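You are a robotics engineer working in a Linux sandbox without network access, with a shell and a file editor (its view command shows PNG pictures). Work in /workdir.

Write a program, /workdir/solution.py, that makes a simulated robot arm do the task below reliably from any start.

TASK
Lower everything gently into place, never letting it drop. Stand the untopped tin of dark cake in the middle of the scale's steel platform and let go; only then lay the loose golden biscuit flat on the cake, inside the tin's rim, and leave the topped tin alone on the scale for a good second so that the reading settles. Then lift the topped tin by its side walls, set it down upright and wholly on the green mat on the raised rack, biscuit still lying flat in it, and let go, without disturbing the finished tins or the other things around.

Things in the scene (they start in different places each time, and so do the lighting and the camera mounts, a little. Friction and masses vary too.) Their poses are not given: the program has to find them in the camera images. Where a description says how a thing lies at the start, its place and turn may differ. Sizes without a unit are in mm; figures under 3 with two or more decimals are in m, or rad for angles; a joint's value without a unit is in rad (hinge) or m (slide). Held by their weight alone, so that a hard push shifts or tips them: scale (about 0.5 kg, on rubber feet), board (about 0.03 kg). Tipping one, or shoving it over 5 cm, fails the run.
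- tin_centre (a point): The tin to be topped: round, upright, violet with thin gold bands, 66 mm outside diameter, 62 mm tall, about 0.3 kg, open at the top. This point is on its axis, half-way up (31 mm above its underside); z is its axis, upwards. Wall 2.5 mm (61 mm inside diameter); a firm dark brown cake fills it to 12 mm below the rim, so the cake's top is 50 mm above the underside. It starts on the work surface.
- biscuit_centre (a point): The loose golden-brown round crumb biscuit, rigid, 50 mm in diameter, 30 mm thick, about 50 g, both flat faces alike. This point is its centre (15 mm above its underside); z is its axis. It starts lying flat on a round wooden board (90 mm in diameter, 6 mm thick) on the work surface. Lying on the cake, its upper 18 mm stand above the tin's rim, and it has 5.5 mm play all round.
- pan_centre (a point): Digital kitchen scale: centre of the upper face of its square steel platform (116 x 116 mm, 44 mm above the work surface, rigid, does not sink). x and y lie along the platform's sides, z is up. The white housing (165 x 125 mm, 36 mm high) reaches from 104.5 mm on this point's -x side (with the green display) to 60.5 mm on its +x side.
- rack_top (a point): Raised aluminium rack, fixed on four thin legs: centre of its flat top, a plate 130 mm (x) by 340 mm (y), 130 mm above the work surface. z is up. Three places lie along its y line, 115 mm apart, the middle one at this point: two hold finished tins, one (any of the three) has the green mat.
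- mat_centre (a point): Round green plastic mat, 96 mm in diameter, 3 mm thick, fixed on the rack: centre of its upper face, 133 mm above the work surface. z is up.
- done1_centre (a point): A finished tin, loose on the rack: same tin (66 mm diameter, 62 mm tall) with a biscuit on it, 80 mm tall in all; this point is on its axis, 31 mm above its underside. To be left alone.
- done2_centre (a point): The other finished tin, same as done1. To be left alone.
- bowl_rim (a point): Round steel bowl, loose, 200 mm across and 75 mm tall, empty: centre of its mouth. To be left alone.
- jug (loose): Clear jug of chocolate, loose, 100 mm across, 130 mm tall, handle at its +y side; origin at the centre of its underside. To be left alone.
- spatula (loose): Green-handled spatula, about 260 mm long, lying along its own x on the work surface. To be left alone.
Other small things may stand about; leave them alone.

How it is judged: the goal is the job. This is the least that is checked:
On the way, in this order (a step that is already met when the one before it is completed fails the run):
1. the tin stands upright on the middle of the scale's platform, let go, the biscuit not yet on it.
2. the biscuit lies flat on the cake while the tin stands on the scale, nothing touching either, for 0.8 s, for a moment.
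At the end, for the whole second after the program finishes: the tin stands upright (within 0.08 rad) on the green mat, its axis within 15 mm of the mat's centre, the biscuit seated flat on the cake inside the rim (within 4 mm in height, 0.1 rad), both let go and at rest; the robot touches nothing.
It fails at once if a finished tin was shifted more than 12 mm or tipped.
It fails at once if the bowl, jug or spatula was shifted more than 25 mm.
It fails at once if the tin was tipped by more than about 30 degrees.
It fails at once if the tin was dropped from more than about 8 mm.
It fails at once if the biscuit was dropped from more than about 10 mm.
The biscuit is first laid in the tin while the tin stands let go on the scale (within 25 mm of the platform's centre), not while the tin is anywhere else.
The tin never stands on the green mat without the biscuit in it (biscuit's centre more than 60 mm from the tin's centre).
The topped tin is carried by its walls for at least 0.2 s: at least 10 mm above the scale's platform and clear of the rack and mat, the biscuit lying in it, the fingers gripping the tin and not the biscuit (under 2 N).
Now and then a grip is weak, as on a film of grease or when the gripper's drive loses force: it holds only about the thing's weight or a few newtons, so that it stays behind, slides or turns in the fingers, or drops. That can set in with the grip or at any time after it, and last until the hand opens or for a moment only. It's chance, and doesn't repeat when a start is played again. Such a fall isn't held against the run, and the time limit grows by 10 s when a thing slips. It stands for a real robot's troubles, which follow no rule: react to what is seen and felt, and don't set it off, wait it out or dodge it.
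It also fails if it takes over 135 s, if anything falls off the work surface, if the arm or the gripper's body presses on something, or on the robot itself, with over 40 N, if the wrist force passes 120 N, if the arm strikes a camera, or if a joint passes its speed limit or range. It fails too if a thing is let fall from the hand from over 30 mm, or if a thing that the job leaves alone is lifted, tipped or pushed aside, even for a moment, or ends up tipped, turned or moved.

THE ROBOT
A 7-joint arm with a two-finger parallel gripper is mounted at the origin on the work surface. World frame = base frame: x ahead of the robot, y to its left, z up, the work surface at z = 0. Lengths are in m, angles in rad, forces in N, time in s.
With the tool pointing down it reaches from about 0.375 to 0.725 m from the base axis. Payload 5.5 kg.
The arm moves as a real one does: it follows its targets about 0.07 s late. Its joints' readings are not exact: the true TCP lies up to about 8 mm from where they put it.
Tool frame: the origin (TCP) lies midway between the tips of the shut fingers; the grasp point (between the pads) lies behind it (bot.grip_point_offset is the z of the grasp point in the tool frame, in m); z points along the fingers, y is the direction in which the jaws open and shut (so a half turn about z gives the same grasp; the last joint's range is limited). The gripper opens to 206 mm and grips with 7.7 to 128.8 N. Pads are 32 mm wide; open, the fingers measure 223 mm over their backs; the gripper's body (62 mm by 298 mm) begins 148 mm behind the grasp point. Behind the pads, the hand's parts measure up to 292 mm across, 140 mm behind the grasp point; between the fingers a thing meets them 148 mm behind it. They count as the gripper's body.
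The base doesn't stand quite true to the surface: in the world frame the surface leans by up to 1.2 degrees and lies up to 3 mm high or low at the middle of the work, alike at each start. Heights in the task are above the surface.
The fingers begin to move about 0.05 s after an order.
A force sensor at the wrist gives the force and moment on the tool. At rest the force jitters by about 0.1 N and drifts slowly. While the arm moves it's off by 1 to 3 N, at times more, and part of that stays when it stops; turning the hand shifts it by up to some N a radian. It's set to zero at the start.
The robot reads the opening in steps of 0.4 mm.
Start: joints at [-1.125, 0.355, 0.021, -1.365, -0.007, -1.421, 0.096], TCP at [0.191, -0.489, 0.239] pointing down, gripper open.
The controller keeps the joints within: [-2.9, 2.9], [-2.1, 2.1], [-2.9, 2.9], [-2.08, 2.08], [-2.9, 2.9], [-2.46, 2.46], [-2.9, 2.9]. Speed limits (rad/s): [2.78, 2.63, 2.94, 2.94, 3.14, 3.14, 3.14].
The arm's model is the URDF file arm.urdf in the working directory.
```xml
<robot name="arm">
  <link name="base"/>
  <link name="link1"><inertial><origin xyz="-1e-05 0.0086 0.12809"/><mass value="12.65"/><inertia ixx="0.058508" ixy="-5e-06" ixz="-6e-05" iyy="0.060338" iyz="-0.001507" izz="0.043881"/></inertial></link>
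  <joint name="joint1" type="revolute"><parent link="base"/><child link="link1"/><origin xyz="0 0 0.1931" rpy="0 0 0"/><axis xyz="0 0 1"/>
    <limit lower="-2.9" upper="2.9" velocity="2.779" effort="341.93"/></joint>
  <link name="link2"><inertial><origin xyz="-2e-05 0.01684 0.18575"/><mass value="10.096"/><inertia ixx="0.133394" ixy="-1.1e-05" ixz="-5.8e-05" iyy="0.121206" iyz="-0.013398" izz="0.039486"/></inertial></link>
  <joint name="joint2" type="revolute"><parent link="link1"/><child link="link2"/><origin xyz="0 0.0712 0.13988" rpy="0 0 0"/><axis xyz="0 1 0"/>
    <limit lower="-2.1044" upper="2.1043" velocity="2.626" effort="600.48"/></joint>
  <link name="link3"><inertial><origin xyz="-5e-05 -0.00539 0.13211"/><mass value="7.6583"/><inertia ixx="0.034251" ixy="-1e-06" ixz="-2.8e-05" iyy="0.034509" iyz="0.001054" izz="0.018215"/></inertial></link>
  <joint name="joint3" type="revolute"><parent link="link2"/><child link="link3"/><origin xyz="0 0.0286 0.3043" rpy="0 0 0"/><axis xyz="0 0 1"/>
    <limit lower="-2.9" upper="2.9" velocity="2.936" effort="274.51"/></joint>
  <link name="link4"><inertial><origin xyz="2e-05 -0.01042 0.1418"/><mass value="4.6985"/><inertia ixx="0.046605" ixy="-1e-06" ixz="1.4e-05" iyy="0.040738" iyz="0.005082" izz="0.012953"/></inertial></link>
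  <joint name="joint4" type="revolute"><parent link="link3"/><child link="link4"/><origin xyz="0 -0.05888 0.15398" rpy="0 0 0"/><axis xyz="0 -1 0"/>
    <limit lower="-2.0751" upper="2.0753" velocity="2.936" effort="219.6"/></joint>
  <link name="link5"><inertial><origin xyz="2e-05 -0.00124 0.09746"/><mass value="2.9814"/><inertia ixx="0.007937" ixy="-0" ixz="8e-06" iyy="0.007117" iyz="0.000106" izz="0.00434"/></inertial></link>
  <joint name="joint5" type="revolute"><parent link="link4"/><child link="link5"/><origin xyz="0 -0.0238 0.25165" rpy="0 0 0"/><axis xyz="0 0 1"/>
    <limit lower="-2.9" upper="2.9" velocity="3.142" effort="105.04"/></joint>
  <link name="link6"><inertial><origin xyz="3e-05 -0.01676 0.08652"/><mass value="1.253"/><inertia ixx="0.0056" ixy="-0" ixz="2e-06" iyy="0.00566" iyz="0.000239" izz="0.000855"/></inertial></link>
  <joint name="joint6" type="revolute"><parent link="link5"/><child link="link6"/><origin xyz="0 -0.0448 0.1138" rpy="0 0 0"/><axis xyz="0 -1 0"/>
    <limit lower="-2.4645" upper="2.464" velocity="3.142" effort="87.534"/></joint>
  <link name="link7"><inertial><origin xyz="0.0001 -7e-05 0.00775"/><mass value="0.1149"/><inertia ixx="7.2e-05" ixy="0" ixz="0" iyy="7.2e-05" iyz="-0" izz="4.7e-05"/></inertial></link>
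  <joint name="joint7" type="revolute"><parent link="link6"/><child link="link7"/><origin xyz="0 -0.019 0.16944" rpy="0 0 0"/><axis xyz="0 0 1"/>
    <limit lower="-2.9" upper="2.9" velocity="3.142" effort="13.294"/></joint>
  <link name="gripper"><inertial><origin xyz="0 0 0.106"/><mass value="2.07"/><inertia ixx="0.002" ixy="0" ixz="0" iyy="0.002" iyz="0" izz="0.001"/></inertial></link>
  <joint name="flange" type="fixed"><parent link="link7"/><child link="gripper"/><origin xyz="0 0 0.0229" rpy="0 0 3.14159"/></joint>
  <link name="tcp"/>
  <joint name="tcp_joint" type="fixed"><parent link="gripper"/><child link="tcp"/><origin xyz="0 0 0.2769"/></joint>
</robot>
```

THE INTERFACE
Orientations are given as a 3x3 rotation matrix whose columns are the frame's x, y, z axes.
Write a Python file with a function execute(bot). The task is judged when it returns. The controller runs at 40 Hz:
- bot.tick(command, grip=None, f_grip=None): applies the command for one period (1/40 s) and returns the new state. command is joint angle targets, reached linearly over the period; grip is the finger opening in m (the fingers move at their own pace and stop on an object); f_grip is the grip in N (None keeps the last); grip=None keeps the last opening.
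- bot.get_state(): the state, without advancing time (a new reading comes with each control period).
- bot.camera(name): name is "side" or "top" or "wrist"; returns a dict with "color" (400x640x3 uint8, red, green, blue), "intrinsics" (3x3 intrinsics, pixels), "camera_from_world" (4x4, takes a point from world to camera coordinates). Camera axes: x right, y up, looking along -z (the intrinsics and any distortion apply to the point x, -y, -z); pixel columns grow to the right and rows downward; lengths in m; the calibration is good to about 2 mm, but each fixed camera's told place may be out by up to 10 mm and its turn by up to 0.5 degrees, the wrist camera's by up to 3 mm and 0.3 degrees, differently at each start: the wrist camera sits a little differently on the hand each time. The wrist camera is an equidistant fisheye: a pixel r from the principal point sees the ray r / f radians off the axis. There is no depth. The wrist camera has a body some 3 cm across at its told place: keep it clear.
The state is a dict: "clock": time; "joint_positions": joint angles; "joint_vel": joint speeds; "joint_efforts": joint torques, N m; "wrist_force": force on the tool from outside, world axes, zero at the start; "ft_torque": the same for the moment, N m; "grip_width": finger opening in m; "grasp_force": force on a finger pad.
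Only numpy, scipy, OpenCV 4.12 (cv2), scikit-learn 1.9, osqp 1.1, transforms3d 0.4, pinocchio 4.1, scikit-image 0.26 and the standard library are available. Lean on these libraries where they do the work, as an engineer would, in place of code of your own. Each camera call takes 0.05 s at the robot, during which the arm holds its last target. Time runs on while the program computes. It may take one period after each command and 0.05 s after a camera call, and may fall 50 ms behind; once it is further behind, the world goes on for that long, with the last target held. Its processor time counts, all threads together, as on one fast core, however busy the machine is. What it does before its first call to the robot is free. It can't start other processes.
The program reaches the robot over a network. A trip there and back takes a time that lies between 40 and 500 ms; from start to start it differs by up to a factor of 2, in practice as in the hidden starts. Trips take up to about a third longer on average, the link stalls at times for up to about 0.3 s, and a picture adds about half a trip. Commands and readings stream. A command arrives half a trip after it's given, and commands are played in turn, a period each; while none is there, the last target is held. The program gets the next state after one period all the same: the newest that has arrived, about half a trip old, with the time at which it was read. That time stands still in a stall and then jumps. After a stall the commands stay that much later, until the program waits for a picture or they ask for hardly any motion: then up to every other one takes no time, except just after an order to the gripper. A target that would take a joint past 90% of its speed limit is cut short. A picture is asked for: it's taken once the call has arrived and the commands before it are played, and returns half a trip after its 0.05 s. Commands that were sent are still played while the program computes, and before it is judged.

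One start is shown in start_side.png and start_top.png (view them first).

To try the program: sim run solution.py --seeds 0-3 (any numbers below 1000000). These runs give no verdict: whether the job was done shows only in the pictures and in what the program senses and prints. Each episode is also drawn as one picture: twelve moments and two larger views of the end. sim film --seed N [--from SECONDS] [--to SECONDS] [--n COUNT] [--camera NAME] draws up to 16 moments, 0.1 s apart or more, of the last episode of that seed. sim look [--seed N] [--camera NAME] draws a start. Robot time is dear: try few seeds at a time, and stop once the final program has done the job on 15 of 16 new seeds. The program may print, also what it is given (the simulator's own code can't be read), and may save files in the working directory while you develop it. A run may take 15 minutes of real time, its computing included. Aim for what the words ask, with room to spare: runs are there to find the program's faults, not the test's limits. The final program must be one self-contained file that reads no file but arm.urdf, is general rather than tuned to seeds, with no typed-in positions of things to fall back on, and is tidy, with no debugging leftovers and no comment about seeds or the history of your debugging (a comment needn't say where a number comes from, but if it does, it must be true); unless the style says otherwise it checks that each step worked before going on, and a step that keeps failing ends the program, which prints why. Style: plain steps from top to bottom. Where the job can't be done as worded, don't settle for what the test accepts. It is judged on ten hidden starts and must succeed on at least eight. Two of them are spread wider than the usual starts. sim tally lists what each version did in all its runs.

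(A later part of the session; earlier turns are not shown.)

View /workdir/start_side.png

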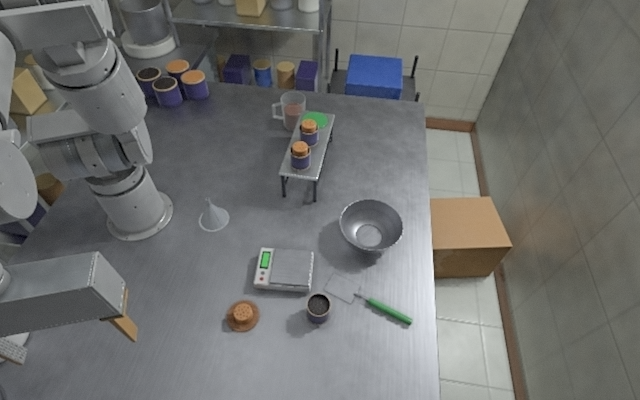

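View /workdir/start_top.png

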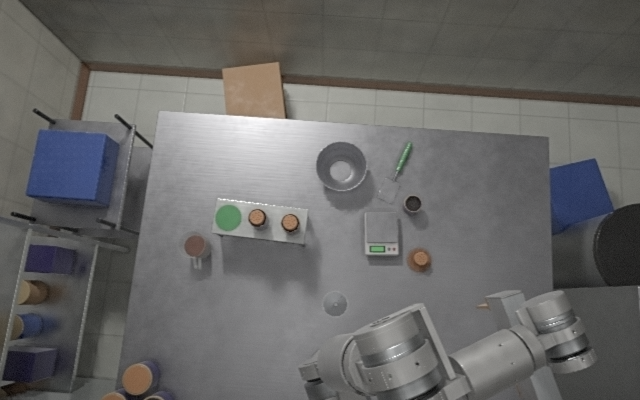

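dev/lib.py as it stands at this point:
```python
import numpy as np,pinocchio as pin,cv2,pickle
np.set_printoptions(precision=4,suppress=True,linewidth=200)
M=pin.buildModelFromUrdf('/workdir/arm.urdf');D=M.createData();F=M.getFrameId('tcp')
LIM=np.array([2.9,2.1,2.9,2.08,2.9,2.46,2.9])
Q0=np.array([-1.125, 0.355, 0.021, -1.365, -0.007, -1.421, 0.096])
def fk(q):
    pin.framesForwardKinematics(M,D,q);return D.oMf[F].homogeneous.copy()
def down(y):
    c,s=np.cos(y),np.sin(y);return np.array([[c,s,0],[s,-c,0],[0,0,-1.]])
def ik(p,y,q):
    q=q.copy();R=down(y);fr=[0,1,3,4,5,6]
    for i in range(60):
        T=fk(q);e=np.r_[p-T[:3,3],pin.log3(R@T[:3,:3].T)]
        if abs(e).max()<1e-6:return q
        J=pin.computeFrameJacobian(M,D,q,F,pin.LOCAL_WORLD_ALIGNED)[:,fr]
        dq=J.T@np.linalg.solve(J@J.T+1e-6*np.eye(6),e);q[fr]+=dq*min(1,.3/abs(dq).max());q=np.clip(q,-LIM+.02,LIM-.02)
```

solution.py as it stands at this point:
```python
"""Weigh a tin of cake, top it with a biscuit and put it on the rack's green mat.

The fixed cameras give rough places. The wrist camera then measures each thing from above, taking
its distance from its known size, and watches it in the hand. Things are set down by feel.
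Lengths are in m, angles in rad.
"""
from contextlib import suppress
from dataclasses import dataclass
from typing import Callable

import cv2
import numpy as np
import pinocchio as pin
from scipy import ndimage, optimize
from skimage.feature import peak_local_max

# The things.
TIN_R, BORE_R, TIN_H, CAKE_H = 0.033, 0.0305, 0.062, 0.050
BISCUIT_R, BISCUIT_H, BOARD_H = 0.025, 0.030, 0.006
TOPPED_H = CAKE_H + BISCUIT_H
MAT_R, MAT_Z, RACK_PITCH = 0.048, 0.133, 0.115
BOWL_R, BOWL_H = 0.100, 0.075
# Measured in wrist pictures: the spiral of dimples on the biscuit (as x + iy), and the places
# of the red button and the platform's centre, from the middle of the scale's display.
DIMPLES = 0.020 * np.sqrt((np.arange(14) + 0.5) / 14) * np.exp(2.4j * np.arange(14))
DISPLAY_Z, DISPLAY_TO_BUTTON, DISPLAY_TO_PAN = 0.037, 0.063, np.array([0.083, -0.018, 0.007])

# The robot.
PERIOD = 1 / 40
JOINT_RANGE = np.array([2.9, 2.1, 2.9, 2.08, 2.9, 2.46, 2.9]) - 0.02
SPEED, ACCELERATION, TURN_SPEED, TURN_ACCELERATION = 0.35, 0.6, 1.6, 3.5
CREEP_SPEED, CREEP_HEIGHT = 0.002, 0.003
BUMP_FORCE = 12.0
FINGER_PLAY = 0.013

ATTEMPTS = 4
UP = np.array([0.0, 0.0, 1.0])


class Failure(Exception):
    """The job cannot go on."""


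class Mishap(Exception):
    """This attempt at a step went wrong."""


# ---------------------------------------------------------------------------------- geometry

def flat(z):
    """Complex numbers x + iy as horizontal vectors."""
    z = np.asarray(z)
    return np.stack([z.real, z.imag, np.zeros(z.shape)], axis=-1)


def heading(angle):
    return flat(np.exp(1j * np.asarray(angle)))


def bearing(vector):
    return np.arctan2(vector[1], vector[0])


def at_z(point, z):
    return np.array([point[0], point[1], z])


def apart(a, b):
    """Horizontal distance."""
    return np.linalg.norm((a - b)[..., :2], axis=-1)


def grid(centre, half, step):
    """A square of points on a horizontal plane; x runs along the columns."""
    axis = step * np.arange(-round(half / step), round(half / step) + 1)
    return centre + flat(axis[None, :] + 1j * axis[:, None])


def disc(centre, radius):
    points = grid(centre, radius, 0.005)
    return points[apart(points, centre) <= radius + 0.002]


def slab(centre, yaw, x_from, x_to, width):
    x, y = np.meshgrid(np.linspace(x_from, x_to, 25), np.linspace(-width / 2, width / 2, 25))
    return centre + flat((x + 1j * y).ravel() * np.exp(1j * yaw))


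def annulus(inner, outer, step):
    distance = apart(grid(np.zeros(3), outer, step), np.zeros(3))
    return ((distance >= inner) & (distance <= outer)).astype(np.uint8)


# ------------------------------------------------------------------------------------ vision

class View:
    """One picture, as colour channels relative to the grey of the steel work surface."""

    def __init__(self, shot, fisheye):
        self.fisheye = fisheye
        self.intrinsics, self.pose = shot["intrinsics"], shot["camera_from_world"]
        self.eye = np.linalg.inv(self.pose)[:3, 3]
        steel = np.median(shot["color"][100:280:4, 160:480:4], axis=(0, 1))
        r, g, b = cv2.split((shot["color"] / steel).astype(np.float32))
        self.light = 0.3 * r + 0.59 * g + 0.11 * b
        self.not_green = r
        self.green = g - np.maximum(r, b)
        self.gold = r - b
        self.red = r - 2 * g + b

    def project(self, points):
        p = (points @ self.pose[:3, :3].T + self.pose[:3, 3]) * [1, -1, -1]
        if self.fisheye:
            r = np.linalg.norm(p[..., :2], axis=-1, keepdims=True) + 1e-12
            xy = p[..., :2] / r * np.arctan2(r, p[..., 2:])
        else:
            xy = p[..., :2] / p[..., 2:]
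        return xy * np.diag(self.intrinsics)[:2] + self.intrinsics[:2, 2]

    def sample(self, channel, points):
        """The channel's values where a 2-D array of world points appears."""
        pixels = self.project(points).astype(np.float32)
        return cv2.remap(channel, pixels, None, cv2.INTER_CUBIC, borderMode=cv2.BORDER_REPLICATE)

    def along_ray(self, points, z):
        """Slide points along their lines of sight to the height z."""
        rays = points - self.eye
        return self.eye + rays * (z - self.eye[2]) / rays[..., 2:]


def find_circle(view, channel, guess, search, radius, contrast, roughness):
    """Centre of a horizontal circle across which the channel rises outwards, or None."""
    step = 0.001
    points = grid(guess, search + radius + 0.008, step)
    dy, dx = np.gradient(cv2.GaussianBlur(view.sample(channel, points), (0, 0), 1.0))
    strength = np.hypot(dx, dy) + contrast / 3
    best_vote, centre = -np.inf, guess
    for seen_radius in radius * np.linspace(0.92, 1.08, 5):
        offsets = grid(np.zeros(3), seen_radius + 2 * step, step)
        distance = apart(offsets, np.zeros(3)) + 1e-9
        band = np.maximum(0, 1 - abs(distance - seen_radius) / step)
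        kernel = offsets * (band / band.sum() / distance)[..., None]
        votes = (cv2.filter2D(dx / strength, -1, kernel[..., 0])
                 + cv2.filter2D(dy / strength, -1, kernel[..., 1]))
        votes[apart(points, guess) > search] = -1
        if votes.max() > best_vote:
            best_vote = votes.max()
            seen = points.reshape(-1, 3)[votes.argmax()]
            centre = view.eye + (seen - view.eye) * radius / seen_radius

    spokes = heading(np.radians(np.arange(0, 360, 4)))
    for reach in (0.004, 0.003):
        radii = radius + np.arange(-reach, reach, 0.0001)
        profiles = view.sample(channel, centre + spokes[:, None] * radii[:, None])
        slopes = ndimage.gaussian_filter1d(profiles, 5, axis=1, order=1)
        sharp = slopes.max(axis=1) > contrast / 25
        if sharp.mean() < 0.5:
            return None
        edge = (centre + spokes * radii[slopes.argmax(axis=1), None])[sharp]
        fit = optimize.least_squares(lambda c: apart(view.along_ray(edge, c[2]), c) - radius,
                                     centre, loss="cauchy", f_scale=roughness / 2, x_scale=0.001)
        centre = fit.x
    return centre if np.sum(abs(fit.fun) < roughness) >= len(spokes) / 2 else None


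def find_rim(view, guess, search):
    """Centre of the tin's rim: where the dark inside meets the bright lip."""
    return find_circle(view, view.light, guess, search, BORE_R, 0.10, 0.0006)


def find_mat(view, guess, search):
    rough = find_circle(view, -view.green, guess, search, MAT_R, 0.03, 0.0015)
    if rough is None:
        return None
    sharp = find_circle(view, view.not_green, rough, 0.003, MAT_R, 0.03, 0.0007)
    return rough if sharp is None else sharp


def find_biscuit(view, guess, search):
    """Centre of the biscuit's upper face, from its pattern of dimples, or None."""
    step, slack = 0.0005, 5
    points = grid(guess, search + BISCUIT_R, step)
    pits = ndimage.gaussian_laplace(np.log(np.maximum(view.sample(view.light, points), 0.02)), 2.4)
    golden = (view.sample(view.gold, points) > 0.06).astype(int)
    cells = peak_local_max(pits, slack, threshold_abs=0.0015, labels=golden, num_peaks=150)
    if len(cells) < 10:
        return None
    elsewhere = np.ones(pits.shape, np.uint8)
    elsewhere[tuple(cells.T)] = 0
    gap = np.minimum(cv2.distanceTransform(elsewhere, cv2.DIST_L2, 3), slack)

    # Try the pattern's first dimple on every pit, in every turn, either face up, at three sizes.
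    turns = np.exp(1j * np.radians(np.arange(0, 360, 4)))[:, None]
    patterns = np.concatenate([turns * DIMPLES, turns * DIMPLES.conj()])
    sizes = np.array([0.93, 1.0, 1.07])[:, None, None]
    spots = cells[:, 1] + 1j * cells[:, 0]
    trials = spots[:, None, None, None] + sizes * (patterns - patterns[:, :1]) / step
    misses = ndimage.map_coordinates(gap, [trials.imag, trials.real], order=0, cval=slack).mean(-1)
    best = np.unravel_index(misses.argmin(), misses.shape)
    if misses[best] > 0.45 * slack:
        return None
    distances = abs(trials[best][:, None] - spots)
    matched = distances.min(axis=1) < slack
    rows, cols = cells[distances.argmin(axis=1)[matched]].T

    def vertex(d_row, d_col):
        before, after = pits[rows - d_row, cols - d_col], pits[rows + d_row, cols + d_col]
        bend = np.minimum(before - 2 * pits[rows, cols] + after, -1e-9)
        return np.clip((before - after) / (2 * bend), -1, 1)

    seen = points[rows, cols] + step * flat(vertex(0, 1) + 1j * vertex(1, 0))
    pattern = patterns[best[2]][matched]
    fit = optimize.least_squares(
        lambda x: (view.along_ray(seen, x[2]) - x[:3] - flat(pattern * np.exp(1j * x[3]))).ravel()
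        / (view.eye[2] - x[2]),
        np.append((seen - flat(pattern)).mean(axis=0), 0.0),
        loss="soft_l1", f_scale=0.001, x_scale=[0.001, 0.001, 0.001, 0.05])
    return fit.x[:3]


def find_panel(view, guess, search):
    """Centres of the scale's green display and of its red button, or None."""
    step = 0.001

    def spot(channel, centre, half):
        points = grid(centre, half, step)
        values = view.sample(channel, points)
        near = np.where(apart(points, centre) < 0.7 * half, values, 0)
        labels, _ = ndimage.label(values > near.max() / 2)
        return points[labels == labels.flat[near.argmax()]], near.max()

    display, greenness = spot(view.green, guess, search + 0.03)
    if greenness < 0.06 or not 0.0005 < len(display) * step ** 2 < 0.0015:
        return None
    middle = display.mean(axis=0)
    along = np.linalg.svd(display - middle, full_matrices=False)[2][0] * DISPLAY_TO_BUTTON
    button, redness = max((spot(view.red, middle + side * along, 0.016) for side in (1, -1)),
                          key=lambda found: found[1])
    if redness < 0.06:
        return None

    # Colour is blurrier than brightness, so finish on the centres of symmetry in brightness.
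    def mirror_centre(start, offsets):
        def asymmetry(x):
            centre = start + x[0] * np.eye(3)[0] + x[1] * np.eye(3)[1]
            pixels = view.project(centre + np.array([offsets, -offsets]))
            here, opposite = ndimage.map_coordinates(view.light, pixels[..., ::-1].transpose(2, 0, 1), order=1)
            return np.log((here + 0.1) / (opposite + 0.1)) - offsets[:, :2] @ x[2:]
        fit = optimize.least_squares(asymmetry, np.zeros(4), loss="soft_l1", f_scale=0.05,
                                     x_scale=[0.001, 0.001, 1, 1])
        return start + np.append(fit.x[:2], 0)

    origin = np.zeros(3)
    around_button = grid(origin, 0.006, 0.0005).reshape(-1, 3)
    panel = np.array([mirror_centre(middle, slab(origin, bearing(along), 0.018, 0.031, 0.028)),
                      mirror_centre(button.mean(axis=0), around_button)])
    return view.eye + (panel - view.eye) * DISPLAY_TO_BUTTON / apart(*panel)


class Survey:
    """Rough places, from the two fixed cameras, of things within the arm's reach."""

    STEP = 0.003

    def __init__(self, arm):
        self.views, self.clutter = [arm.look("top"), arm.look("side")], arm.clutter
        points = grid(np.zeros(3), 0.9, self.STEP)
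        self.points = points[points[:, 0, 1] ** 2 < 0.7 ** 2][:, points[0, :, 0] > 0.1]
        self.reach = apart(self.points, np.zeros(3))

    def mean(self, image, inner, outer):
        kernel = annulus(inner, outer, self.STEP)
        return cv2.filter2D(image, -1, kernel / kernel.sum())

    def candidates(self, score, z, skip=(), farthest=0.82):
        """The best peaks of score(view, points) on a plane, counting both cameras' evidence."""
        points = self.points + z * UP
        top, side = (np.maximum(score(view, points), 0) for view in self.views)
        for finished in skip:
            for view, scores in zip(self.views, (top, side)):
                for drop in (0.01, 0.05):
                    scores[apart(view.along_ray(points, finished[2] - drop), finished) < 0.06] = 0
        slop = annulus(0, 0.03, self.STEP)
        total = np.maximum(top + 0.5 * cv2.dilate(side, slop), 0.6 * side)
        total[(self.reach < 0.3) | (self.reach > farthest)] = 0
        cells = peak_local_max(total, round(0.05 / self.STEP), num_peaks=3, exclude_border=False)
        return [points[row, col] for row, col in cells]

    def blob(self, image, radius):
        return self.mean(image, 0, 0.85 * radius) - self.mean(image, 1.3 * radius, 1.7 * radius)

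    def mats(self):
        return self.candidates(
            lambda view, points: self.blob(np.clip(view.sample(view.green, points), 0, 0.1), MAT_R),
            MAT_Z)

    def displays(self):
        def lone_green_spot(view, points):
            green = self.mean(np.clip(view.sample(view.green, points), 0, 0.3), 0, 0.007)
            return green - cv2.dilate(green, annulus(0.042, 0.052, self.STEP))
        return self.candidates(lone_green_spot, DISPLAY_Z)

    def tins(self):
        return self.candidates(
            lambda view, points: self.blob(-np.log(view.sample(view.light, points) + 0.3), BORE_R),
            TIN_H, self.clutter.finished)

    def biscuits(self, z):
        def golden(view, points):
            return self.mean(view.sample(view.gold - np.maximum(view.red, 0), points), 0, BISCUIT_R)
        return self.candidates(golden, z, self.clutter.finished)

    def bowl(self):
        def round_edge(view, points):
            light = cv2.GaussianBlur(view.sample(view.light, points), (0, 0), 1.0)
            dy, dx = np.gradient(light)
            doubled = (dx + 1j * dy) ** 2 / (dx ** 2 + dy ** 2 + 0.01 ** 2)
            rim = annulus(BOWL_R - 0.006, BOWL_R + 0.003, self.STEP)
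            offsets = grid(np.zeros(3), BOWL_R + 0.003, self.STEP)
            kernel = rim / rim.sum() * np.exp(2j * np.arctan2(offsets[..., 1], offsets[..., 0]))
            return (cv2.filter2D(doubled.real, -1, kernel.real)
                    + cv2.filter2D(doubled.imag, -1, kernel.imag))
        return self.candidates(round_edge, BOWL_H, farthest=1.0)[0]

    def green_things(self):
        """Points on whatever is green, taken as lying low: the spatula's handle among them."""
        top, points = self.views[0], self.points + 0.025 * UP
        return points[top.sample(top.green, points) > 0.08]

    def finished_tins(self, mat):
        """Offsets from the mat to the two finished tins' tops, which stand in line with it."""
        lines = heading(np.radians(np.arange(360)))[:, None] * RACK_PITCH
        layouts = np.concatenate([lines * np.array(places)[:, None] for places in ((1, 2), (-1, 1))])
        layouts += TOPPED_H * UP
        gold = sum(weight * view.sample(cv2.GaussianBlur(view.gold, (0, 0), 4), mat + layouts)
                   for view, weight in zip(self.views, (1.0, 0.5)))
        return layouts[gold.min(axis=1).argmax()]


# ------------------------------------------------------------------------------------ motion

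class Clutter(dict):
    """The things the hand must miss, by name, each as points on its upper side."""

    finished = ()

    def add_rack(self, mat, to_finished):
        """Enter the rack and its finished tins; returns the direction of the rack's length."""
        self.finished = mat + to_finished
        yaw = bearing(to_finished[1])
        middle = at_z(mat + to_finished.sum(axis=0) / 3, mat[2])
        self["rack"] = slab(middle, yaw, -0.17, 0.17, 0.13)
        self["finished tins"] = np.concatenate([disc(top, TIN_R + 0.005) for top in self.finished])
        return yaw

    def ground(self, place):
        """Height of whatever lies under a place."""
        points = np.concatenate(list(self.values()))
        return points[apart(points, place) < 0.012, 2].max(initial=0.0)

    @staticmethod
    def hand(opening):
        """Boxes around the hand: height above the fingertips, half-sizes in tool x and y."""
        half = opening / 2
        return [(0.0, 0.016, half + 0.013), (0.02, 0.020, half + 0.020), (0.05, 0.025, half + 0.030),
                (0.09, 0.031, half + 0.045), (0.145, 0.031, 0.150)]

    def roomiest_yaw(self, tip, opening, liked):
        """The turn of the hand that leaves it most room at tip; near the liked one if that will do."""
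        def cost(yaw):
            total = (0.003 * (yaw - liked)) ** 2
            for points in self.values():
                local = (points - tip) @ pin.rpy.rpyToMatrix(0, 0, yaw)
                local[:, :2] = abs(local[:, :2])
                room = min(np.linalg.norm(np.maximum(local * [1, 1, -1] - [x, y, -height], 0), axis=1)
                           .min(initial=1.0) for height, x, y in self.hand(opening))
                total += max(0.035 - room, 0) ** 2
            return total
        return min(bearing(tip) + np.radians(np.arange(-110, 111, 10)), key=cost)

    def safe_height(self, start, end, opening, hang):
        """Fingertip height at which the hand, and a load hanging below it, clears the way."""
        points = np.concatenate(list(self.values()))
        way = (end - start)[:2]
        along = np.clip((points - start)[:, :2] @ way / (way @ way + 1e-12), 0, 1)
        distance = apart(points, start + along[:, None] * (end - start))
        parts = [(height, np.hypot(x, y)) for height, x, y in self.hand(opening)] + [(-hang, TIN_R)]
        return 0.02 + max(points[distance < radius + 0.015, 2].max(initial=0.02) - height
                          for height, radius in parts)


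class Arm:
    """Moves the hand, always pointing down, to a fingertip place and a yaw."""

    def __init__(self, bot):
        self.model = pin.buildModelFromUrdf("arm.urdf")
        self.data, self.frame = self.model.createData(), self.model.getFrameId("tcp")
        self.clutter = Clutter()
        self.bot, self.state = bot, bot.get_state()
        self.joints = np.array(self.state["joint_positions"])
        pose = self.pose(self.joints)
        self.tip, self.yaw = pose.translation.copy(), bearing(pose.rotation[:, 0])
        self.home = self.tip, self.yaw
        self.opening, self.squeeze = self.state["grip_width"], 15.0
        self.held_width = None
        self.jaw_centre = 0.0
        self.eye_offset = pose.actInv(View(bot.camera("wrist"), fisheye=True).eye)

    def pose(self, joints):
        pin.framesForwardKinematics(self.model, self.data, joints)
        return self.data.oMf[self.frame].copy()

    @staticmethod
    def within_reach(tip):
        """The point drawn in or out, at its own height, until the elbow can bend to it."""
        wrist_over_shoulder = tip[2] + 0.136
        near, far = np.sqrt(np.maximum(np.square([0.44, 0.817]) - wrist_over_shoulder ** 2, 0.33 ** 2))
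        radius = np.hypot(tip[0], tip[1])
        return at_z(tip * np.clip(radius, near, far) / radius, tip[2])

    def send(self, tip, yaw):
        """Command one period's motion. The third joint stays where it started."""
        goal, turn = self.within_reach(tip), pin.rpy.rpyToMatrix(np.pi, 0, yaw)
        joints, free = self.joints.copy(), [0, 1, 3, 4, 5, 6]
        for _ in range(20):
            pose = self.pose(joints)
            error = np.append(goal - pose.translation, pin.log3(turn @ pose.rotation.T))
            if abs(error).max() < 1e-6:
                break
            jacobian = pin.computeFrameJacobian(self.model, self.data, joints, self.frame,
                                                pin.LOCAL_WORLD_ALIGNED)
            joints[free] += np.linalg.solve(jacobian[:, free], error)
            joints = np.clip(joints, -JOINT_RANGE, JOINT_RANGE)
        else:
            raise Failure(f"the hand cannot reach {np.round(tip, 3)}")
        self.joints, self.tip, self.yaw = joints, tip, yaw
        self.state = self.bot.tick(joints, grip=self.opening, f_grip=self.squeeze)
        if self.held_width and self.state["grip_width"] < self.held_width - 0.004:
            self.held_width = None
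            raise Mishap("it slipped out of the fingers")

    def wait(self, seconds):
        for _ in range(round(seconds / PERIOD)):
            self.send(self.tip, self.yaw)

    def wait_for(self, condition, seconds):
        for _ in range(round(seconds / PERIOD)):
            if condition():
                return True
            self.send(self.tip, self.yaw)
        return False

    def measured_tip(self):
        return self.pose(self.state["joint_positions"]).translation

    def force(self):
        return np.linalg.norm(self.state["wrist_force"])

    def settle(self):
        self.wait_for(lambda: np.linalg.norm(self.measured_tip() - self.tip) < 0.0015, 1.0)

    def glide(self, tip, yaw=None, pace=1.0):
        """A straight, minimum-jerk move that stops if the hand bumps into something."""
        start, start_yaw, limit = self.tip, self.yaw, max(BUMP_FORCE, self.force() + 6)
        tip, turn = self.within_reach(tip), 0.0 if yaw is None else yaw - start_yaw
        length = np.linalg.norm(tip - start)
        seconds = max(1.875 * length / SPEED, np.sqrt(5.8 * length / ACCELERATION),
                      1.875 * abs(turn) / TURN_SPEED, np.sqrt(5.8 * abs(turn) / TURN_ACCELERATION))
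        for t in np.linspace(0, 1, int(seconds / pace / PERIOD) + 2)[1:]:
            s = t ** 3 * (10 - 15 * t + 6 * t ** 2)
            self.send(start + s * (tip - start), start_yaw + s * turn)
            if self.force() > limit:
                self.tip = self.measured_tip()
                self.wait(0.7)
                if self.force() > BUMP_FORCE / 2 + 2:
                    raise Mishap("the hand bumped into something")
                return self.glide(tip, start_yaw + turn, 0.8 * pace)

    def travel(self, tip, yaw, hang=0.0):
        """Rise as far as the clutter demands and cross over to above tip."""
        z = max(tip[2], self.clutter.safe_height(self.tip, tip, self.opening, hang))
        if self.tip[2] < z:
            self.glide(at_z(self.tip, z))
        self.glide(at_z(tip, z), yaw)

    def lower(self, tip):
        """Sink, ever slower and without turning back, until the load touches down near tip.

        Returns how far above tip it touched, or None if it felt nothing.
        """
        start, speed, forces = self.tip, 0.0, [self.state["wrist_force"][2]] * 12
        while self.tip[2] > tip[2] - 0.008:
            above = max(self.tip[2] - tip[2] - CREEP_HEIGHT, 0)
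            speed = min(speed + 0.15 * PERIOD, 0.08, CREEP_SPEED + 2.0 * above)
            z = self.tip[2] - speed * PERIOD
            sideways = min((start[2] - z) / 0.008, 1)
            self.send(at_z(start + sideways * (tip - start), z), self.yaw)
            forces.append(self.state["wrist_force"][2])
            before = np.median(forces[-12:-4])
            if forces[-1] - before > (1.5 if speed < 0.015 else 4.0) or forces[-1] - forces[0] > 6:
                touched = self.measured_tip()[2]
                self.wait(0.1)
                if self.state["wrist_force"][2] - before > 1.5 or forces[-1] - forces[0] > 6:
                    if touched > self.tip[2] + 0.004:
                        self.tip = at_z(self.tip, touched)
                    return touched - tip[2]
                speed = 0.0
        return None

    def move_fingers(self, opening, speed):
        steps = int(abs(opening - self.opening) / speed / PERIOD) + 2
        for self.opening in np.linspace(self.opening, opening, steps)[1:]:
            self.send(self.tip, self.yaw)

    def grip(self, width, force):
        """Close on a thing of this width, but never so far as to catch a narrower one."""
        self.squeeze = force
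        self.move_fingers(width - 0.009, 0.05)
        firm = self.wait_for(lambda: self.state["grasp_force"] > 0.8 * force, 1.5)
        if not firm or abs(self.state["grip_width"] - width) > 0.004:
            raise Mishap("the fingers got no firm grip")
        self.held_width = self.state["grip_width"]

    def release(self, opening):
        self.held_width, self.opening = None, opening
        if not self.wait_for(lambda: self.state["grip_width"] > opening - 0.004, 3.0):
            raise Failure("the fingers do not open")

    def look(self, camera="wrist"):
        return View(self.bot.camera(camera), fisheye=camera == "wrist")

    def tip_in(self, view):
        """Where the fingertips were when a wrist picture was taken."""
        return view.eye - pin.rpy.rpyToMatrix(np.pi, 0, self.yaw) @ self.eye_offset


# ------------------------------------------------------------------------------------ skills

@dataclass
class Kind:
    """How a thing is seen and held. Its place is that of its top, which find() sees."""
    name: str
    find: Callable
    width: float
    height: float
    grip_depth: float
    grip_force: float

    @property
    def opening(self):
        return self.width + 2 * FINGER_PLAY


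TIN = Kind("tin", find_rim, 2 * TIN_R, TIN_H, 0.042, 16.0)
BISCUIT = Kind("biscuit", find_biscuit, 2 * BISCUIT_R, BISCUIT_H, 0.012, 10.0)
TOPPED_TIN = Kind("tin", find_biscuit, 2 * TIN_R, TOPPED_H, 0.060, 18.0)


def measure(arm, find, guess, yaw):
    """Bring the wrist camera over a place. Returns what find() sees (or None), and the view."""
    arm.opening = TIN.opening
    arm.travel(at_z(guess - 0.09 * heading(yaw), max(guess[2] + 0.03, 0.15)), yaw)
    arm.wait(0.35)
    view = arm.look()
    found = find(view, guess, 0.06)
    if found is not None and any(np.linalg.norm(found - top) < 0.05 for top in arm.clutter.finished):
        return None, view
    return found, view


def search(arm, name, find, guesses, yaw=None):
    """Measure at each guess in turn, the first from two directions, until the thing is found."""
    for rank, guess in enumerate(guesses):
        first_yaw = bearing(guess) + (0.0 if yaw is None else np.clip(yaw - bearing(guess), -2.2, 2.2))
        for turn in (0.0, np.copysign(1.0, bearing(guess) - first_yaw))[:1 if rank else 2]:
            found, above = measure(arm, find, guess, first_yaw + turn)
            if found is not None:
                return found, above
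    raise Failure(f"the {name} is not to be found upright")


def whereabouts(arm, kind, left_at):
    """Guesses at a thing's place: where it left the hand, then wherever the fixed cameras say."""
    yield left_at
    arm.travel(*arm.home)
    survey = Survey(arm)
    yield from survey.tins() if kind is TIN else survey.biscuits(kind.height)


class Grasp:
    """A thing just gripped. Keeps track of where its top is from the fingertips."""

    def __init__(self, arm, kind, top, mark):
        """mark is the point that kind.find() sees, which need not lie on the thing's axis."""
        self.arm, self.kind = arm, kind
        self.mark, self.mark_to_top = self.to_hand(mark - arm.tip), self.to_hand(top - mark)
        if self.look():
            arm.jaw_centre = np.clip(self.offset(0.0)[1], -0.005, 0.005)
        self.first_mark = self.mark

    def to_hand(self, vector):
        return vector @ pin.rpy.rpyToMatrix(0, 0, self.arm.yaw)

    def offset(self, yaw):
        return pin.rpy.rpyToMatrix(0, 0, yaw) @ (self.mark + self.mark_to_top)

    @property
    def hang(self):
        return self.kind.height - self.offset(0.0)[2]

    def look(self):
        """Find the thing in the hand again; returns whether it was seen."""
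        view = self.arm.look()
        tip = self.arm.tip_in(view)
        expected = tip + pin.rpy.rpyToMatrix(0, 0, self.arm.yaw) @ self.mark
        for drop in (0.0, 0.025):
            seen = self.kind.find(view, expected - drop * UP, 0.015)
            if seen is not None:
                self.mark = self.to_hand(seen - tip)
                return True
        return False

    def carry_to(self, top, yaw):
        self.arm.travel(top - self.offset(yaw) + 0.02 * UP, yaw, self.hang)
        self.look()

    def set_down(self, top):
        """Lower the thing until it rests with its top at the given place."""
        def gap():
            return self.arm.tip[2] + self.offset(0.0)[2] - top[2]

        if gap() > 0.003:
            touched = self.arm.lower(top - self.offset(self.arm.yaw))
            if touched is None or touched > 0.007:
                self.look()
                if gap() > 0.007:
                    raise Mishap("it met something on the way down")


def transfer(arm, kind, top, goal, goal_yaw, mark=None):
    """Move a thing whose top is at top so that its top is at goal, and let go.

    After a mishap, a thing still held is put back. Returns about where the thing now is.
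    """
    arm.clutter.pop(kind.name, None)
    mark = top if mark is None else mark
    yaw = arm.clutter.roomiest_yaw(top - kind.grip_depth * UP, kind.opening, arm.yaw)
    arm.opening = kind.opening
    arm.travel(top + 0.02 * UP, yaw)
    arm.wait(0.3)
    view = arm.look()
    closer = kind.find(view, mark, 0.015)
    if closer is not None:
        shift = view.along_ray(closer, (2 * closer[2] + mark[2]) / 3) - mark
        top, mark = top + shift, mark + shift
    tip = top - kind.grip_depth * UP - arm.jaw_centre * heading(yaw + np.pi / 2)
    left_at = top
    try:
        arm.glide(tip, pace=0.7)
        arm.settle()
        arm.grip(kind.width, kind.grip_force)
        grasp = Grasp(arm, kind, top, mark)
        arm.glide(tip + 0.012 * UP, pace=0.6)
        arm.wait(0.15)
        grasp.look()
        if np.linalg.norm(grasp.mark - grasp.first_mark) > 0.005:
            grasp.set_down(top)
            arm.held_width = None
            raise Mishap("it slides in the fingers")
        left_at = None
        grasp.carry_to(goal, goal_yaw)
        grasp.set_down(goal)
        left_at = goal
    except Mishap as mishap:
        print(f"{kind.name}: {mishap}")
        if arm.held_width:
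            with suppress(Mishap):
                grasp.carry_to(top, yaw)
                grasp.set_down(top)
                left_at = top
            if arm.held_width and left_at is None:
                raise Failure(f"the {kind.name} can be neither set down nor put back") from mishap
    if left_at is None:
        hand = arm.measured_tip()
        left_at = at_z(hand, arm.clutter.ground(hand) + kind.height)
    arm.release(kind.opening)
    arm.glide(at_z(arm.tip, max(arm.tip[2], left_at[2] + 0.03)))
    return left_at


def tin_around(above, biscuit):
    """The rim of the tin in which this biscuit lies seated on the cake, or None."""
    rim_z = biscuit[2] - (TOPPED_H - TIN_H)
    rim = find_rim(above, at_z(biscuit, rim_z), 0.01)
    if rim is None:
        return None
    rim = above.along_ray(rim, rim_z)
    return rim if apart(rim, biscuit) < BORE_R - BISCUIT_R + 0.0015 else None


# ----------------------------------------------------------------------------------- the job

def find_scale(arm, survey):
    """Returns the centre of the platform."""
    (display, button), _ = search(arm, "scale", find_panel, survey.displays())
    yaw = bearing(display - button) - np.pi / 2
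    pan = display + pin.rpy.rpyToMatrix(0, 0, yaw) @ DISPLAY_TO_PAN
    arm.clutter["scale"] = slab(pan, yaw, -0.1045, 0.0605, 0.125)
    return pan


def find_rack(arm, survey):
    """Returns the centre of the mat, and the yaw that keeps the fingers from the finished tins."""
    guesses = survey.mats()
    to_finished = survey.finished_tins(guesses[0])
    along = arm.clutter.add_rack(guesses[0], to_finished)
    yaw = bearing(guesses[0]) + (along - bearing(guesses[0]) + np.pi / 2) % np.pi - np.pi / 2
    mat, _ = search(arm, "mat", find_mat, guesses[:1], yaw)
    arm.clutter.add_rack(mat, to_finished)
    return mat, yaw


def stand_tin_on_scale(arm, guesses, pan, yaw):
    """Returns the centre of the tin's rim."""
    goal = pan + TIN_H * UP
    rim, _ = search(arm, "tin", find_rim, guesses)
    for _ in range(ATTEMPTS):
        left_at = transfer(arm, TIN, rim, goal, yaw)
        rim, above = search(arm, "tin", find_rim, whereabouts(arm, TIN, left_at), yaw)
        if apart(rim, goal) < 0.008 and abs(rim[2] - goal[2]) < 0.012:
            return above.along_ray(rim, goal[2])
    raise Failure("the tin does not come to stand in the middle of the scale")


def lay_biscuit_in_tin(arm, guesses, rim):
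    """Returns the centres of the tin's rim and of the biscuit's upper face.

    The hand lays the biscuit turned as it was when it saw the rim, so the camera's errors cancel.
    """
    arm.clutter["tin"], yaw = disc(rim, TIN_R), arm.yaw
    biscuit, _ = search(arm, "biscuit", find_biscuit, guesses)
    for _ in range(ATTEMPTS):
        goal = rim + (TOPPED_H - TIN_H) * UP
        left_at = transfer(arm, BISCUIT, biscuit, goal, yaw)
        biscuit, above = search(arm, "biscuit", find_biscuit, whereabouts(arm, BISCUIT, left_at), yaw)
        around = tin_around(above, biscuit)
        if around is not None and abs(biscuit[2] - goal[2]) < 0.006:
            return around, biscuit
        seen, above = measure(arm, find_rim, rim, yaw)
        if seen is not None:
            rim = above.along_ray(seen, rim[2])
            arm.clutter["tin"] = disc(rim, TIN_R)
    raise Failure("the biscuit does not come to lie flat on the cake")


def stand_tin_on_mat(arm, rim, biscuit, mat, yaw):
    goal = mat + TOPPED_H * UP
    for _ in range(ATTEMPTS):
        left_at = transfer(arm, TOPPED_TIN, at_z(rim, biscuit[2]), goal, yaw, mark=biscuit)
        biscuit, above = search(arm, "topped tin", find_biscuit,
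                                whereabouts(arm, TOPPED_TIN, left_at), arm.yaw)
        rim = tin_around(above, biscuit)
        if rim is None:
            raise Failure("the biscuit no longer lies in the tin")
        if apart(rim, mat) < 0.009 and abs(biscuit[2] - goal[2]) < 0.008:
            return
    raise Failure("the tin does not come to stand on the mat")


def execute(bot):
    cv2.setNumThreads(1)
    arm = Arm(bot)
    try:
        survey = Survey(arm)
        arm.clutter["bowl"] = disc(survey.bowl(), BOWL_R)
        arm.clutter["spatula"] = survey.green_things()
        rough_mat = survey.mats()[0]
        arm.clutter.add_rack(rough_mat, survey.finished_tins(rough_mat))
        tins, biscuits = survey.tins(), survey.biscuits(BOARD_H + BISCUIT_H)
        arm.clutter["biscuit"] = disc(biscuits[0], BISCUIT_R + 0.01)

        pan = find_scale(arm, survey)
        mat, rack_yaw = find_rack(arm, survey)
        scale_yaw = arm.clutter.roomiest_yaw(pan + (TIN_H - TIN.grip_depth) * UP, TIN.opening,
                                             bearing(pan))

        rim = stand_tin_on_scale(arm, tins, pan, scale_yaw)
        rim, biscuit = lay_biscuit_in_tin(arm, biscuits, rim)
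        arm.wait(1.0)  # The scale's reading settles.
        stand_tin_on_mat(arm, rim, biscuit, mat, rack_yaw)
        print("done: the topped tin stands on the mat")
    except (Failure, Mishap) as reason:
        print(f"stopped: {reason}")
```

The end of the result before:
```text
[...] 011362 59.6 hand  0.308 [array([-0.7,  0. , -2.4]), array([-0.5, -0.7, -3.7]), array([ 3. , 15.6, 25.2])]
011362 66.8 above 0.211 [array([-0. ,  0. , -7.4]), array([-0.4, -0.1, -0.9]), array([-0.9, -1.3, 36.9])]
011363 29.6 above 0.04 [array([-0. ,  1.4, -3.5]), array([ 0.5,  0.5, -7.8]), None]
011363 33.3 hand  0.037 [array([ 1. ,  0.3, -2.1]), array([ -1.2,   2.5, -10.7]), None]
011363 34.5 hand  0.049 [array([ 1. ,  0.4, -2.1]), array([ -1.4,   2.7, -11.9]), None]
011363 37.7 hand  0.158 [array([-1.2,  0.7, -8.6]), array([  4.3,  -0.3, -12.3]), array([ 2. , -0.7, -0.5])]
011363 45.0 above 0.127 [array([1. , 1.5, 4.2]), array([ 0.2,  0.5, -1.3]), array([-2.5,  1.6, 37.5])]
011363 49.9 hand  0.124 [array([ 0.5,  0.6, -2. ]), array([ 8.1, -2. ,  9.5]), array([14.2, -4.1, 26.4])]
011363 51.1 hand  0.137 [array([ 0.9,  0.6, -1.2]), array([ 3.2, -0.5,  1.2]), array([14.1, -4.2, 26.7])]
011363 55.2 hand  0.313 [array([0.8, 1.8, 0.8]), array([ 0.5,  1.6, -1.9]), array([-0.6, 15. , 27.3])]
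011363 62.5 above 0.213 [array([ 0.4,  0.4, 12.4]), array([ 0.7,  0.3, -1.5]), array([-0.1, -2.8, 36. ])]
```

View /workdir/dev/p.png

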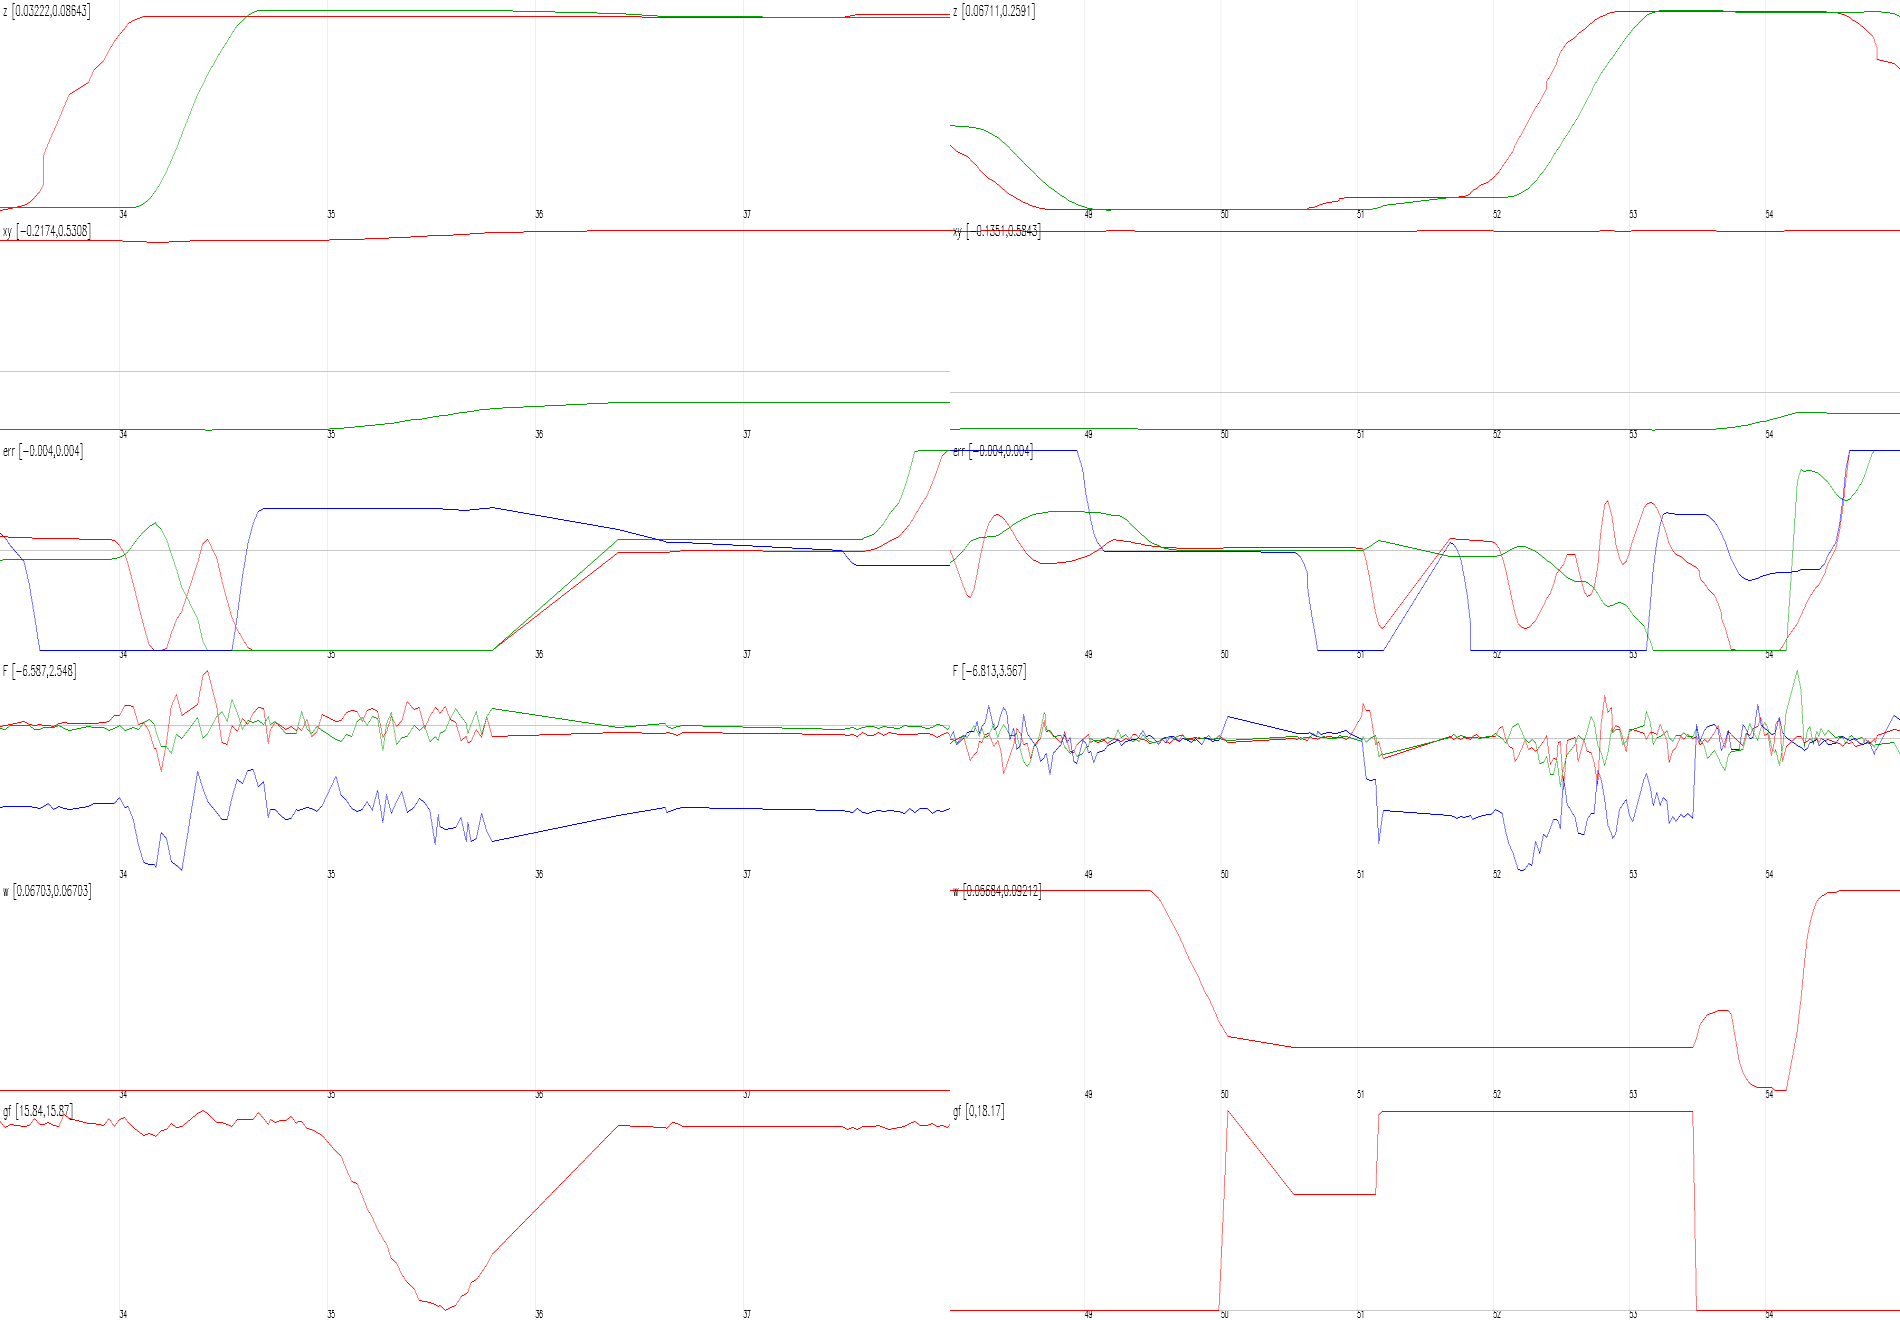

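```bash
cd /workdir; python - <<'E'
exec(open('dev/ed.py').read())
rep('''def find_biscuit(view, guess, search):
    """Centre of the biscuit's upper face, from its pattern of dimples, or None."""''','''def find_dimpled_face(view, guess, search):
    """Centre of the biscuit's dimpled face, or None."""''')
rep('''    # Try the pattern's first dimple on every pit, in every turn, either face up, at three sizes.
    turns = np.exp(1j * np.radians(np.arange(0, 360, 4)))[:, None]
    patterns = np.concatenate([turns * DIMPLES, turns * DIMPLES.conj()])
''','''    # Try the pattern's first dimple on every pit, in every turn, at three sizes.
    patterns = np.exp(1j * np.radians(np.arange(0, 360, 3)))[:, None] * DIMPLES
''')
rep('''x_scale=[0.001, 0.001, 0.001, 0.05])
    return fit.x[:3]
''','''x_scale=[0.001, 0.001, 0.001, 0.05])
    errors = np.linalg.norm(fit.fun.reshape(-1, 3), axis=1) * (view.eye[2] - fit.x[2])
    return fit.x[:3] if np.sum(errors < 0.0009) >= 10 else None


def find_biscuit(view, guess, search):
    """Centre of the biscuit's upper face, or None.

    With the plain face up there is only the outline, too soft to give the height: the guess's is kept.
    """
    face = find_dimpled_face(view, guess, search)
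    if face is not None:
        return face
    outline = find_circle(view, -view.gold, guess, search, BISCUIT_R, 0.08, 0.0015)
    if outline is None or abs(outline[2] - guess[2]) > 0.025:
        return None
    if np.percentile(view.sample(view.gold, disc(outline, 0.7 * BISCUIT_R)[None]), 10) < 0.15:
        return None
    return view.along_ray(outline, guess[2])
''')
rep("points[0, :, 0] > 0.1]","points[0, :, 0] > 0.25]")
rep("    finished = ()\n","    finished = ()\n    table = 0.0\n")
rep(".max(initial=0.0)\n",".max(initial=self.table)\n")
rep("survey.biscuits(kind.height)","survey.biscuits(arm.clutter.table + kind.height)")
rep('''0.0605, 0.125)
''','''0.0605, 0.125)
    arm.clutter.table = pan[2] - PAN_Z
''')
rep("BOWL_R, BOWL_H = 0.100, 0.075","BOWL_R, BOWL_H = 0.100, 0.075\nPAN_Z = 0.044")
rep('''        if self.held_width and self.state["grip_width"] < self.held_width - 0.004:
            self.held_width = None
            raise Mishap("it slipped out of the fingers")
''','''        self.forces.append(self.state["wrist_force"][2])
        if self.held_width:
            given = self.held_width - self.state["grip_width"]
            if given > 0.004:
                self.held_width = None
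                raise Mishap("it slipped out of the fingers")
            if given > 0.001 or self.state["grasp_force"] < 0.75 * self.squeeze:
                self.squeeze = HARD_GRIP
''')
rep("BUMP_FORCE = 12.0","BUMP_FORCE, HARD_GRIP = 12.0, 45.0")
rep("        self.held_width = None\n        self.jaw_centre","        self.forces = []\n        self.held_width = None\n        self.jaw_centre")
cut("        start, speed, forces = self.tip","    def move_fingers",'''        self.wait(0.3)
        start, speed, free = self.tip, 0.0, np.median(self.forces[-10:])
        while self.tip[2] > tip[2] - 0.008:
            above = max(self.tip[2] - tip[2] - CREEP_HEIGHT, 0)
            speed = min(speed + 0.15 * PERIOD, 0.08, CREEP_SPEED + 2.0 * above)
            z = self.tip[2] - speed * PERIOD
            sideways = min((start[2] - z) / 0.008, 1)
            self.send(at_z(start + sideways * (tip - start), z), self.yaw)
            before = min(np.median(self.forces[-12:-4]), free + 3.0)
            if self.forces[-1] - before > (1.5 if speed < 0.015 else 4.0):
                touched = self.measured_tip()[2] - tip[2]
                self.wait(0.1 if touched < LANDING_PLAY else 0.8)
                if min(self.forces[-3:]) - before > 1.5:
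                    return touched
                speed = 0.0
        return None

''')
rep("CREEP_SPEED, CREEP_HEIGHT = 0.002, 0.003","CREEP_SPEED, CREEP_HEIGHT, LANDING_PLAY = 0.002, 0.003, 0.007")
rep("touched > 0.007","touched > LANDING_PLAY");rep("gap() > 0.007","gap() > LANDING_PLAY");rep("gap() > 0.003","gap() > 0.002")
rep('''        return View(self.bot.camera(camera), fisheye=camera == "wrist")
''','''        view = View(self.bot.camera(camera), fisheye=camera == "wrist")
        self.wait(PERIOD)
        return view
''')
rep('''        arm.glide(tip + 0.012 * UP, pace=0.6)
''','''        if arm.state["grasp_force"] < 0.8 * kind.grip_force:
            arm.held_width = None
            raise Mishap("the grip has gone weak")
        arm.glide(tip + 0.012 * UP, pace=0.6)
''')
rep("grasp.first_mark) > 0.005","grasp.first_mark) > 0.0035")
rep('''        tins, biscuits = survey.tins(), survey.biscuits(BOARD_H + BISCUIT_H)
        arm.clutter["biscuit"] = disc(biscuits[0], BISCUIT_R + 0.01)

        pan = find_scale(arm, survey)
        mat, rack_yaw = find_rack(arm, survey)
''','''
        pan = find_scale(arm, survey)
        mat, rack_yaw = find_rack(arm, survey)
        tins, biscuits = survey.tins(), survey.biscuits(arm.clutter.table + BOARD_H + BISCUIT_H)
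        arm.clutter["biscuit"] = disc(biscuits[0], BISCUIT_R + 0.01)
''')
save()
E
cat > dev/t6.py <<'E'
import sys;sys.path.insert(0,'.');sys.path.insert(0,'dev')
src=open('solution.py').read().replace("    return fit.x[:3] if np.sum","    global INFO;INFO=(round(misses[best],2),int(np.sum(errors<.0009)))\n    return fit.x[:3] if np.sum")
exec(src)
import pickle,glob
from lib import fk
np.set_printoptions(precision=4,suppress=True,linewidth=200)
good=[];bad=[];rng=np.random.default_rng(0)
for f in sorted(glob.glob('data/r_*')):
    C,T,ev=pickle.load(open(f,'rb'))
    for t,a in ev:
        c=[c for c in C if c[0]<=t][-1][2];v=View(c,True);INFO=None
        if a[0]=='measure' and a[1]=='find_biscuit':
            d=find_dimpled_face(v,a[3],.06);good.append(INFO)
            if d is None:print(f,round(t,1),INFO,a[3],a[-1] is not None,'plain:',find_biscuit(v,a[3],.06))
        elif a[0]=='  inhand' and a[1] and (a[2][2]<20 or a[2][2]>54):
            x=[x for x in T if x[2]['clock']<=t][-1];d=find_dimpled_face(v,fk(x[0])[:3,3]+a[2][2]*1e-3*UP,.015);good.append(INFO)
            if d is None:print(f,round(t,1),'hand',INFO)
        if a[0]=='measure':
            for k in range(3):
                g=at_z(v.eye+rng.uniform(-.2,.2,3),.03);INFO=None;r=find_biscuit(v,g,.06)
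                if r is not None:bad.append((f[7:13],round(t),r.round(3).tolist(),INFO))
good=np.array([g for g in good if g]);print(np.sort(good[:,0])[-12:],np.sort(good[:,1])[:12],len(good))
for b in bad:print(b)
E
python dev/t6.py
```

```text
data/r_035873.pkl 55.9 None [ 0.5797 -0.1214  0.1272] False plain: None
data/r_035873.pkl 58.0 None [ 0.5797 -0.1214  0.1272] False plain: None
data/r_035873.pkl 65.1 None [ 0.624 -0.417  0.08 ] False plain: None
data/r_035873.pkl 68.7 None [ 0.102 -0.408  0.08 ] False plain: None
data/r_035873.pkl 72.6 None [ 0.645 -0.252  0.08 ] False plain: None
data/r_064409.pkl 81.4 None [ 0.5307 -0.1121  0.1387] False plain: None
data/r_064409.pkl 83.9 None [ 0.5307 -0.1121  0.1387] False plain: None
data/r_064409.pkl 91.4 None [ 0.549 -0.39   0.03 ] False plain: None
data/r_064409.pkl 93.2 None [ 0.531 -0.321  0.03 ] False plain: [ 0.5369 -0.3173  0.03  ]
data/r_064409.pkl 99.3 None [0.471 0.579 0.03 ] False plain: None
[1.   1.   1.03 1.04 1.06 1.07 1.1  1.14 1.17 1.22 1.24 1.53] [13. 13. 13. 13. 14. 14. 14. 14. 14. 14. 14. 14.] 69
('011361', 27, [0.502, -0.332, 0.035], (np.float32(0.84), 14))
('011361', 27, [0.502, -0.332, 0.035], (np.float32(0.69), 14))
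('011362', 32, [0.455, -0.283, 0.037], (np.float32(0.93), 14))
('011363', 12, [0.526, -0.316, 0.038], (np.float32(1.27), 13))
('035873', 29, [0.633, -0.271, 0.041], (np.float32(1.04), 14))
('035873', 29, [0.633, -0.271, 0.042], (np.float32(1.01), 14))
('035873', 29, [0.633, -0.271, 0.041], (np.float32(1.09), 14))
('058034', 30, [0.388, -0.297, 0.035], (np.float32(0.88), 14))
('058034', 30, [0.387, -0.297, 0.036], (np.float32(0.95), 14))
('061084', 6, [0.549, -0.316, 0.028], (np.float32(1.4), 14))
('064409', 91, [0.536, -0.317, 0.03], None)
('064409', 93, [0.537, -0.317, 0.03], None)
('092836', 7, [0.548, -0.409, 0.037], (np.float32(1.13), 14))
```

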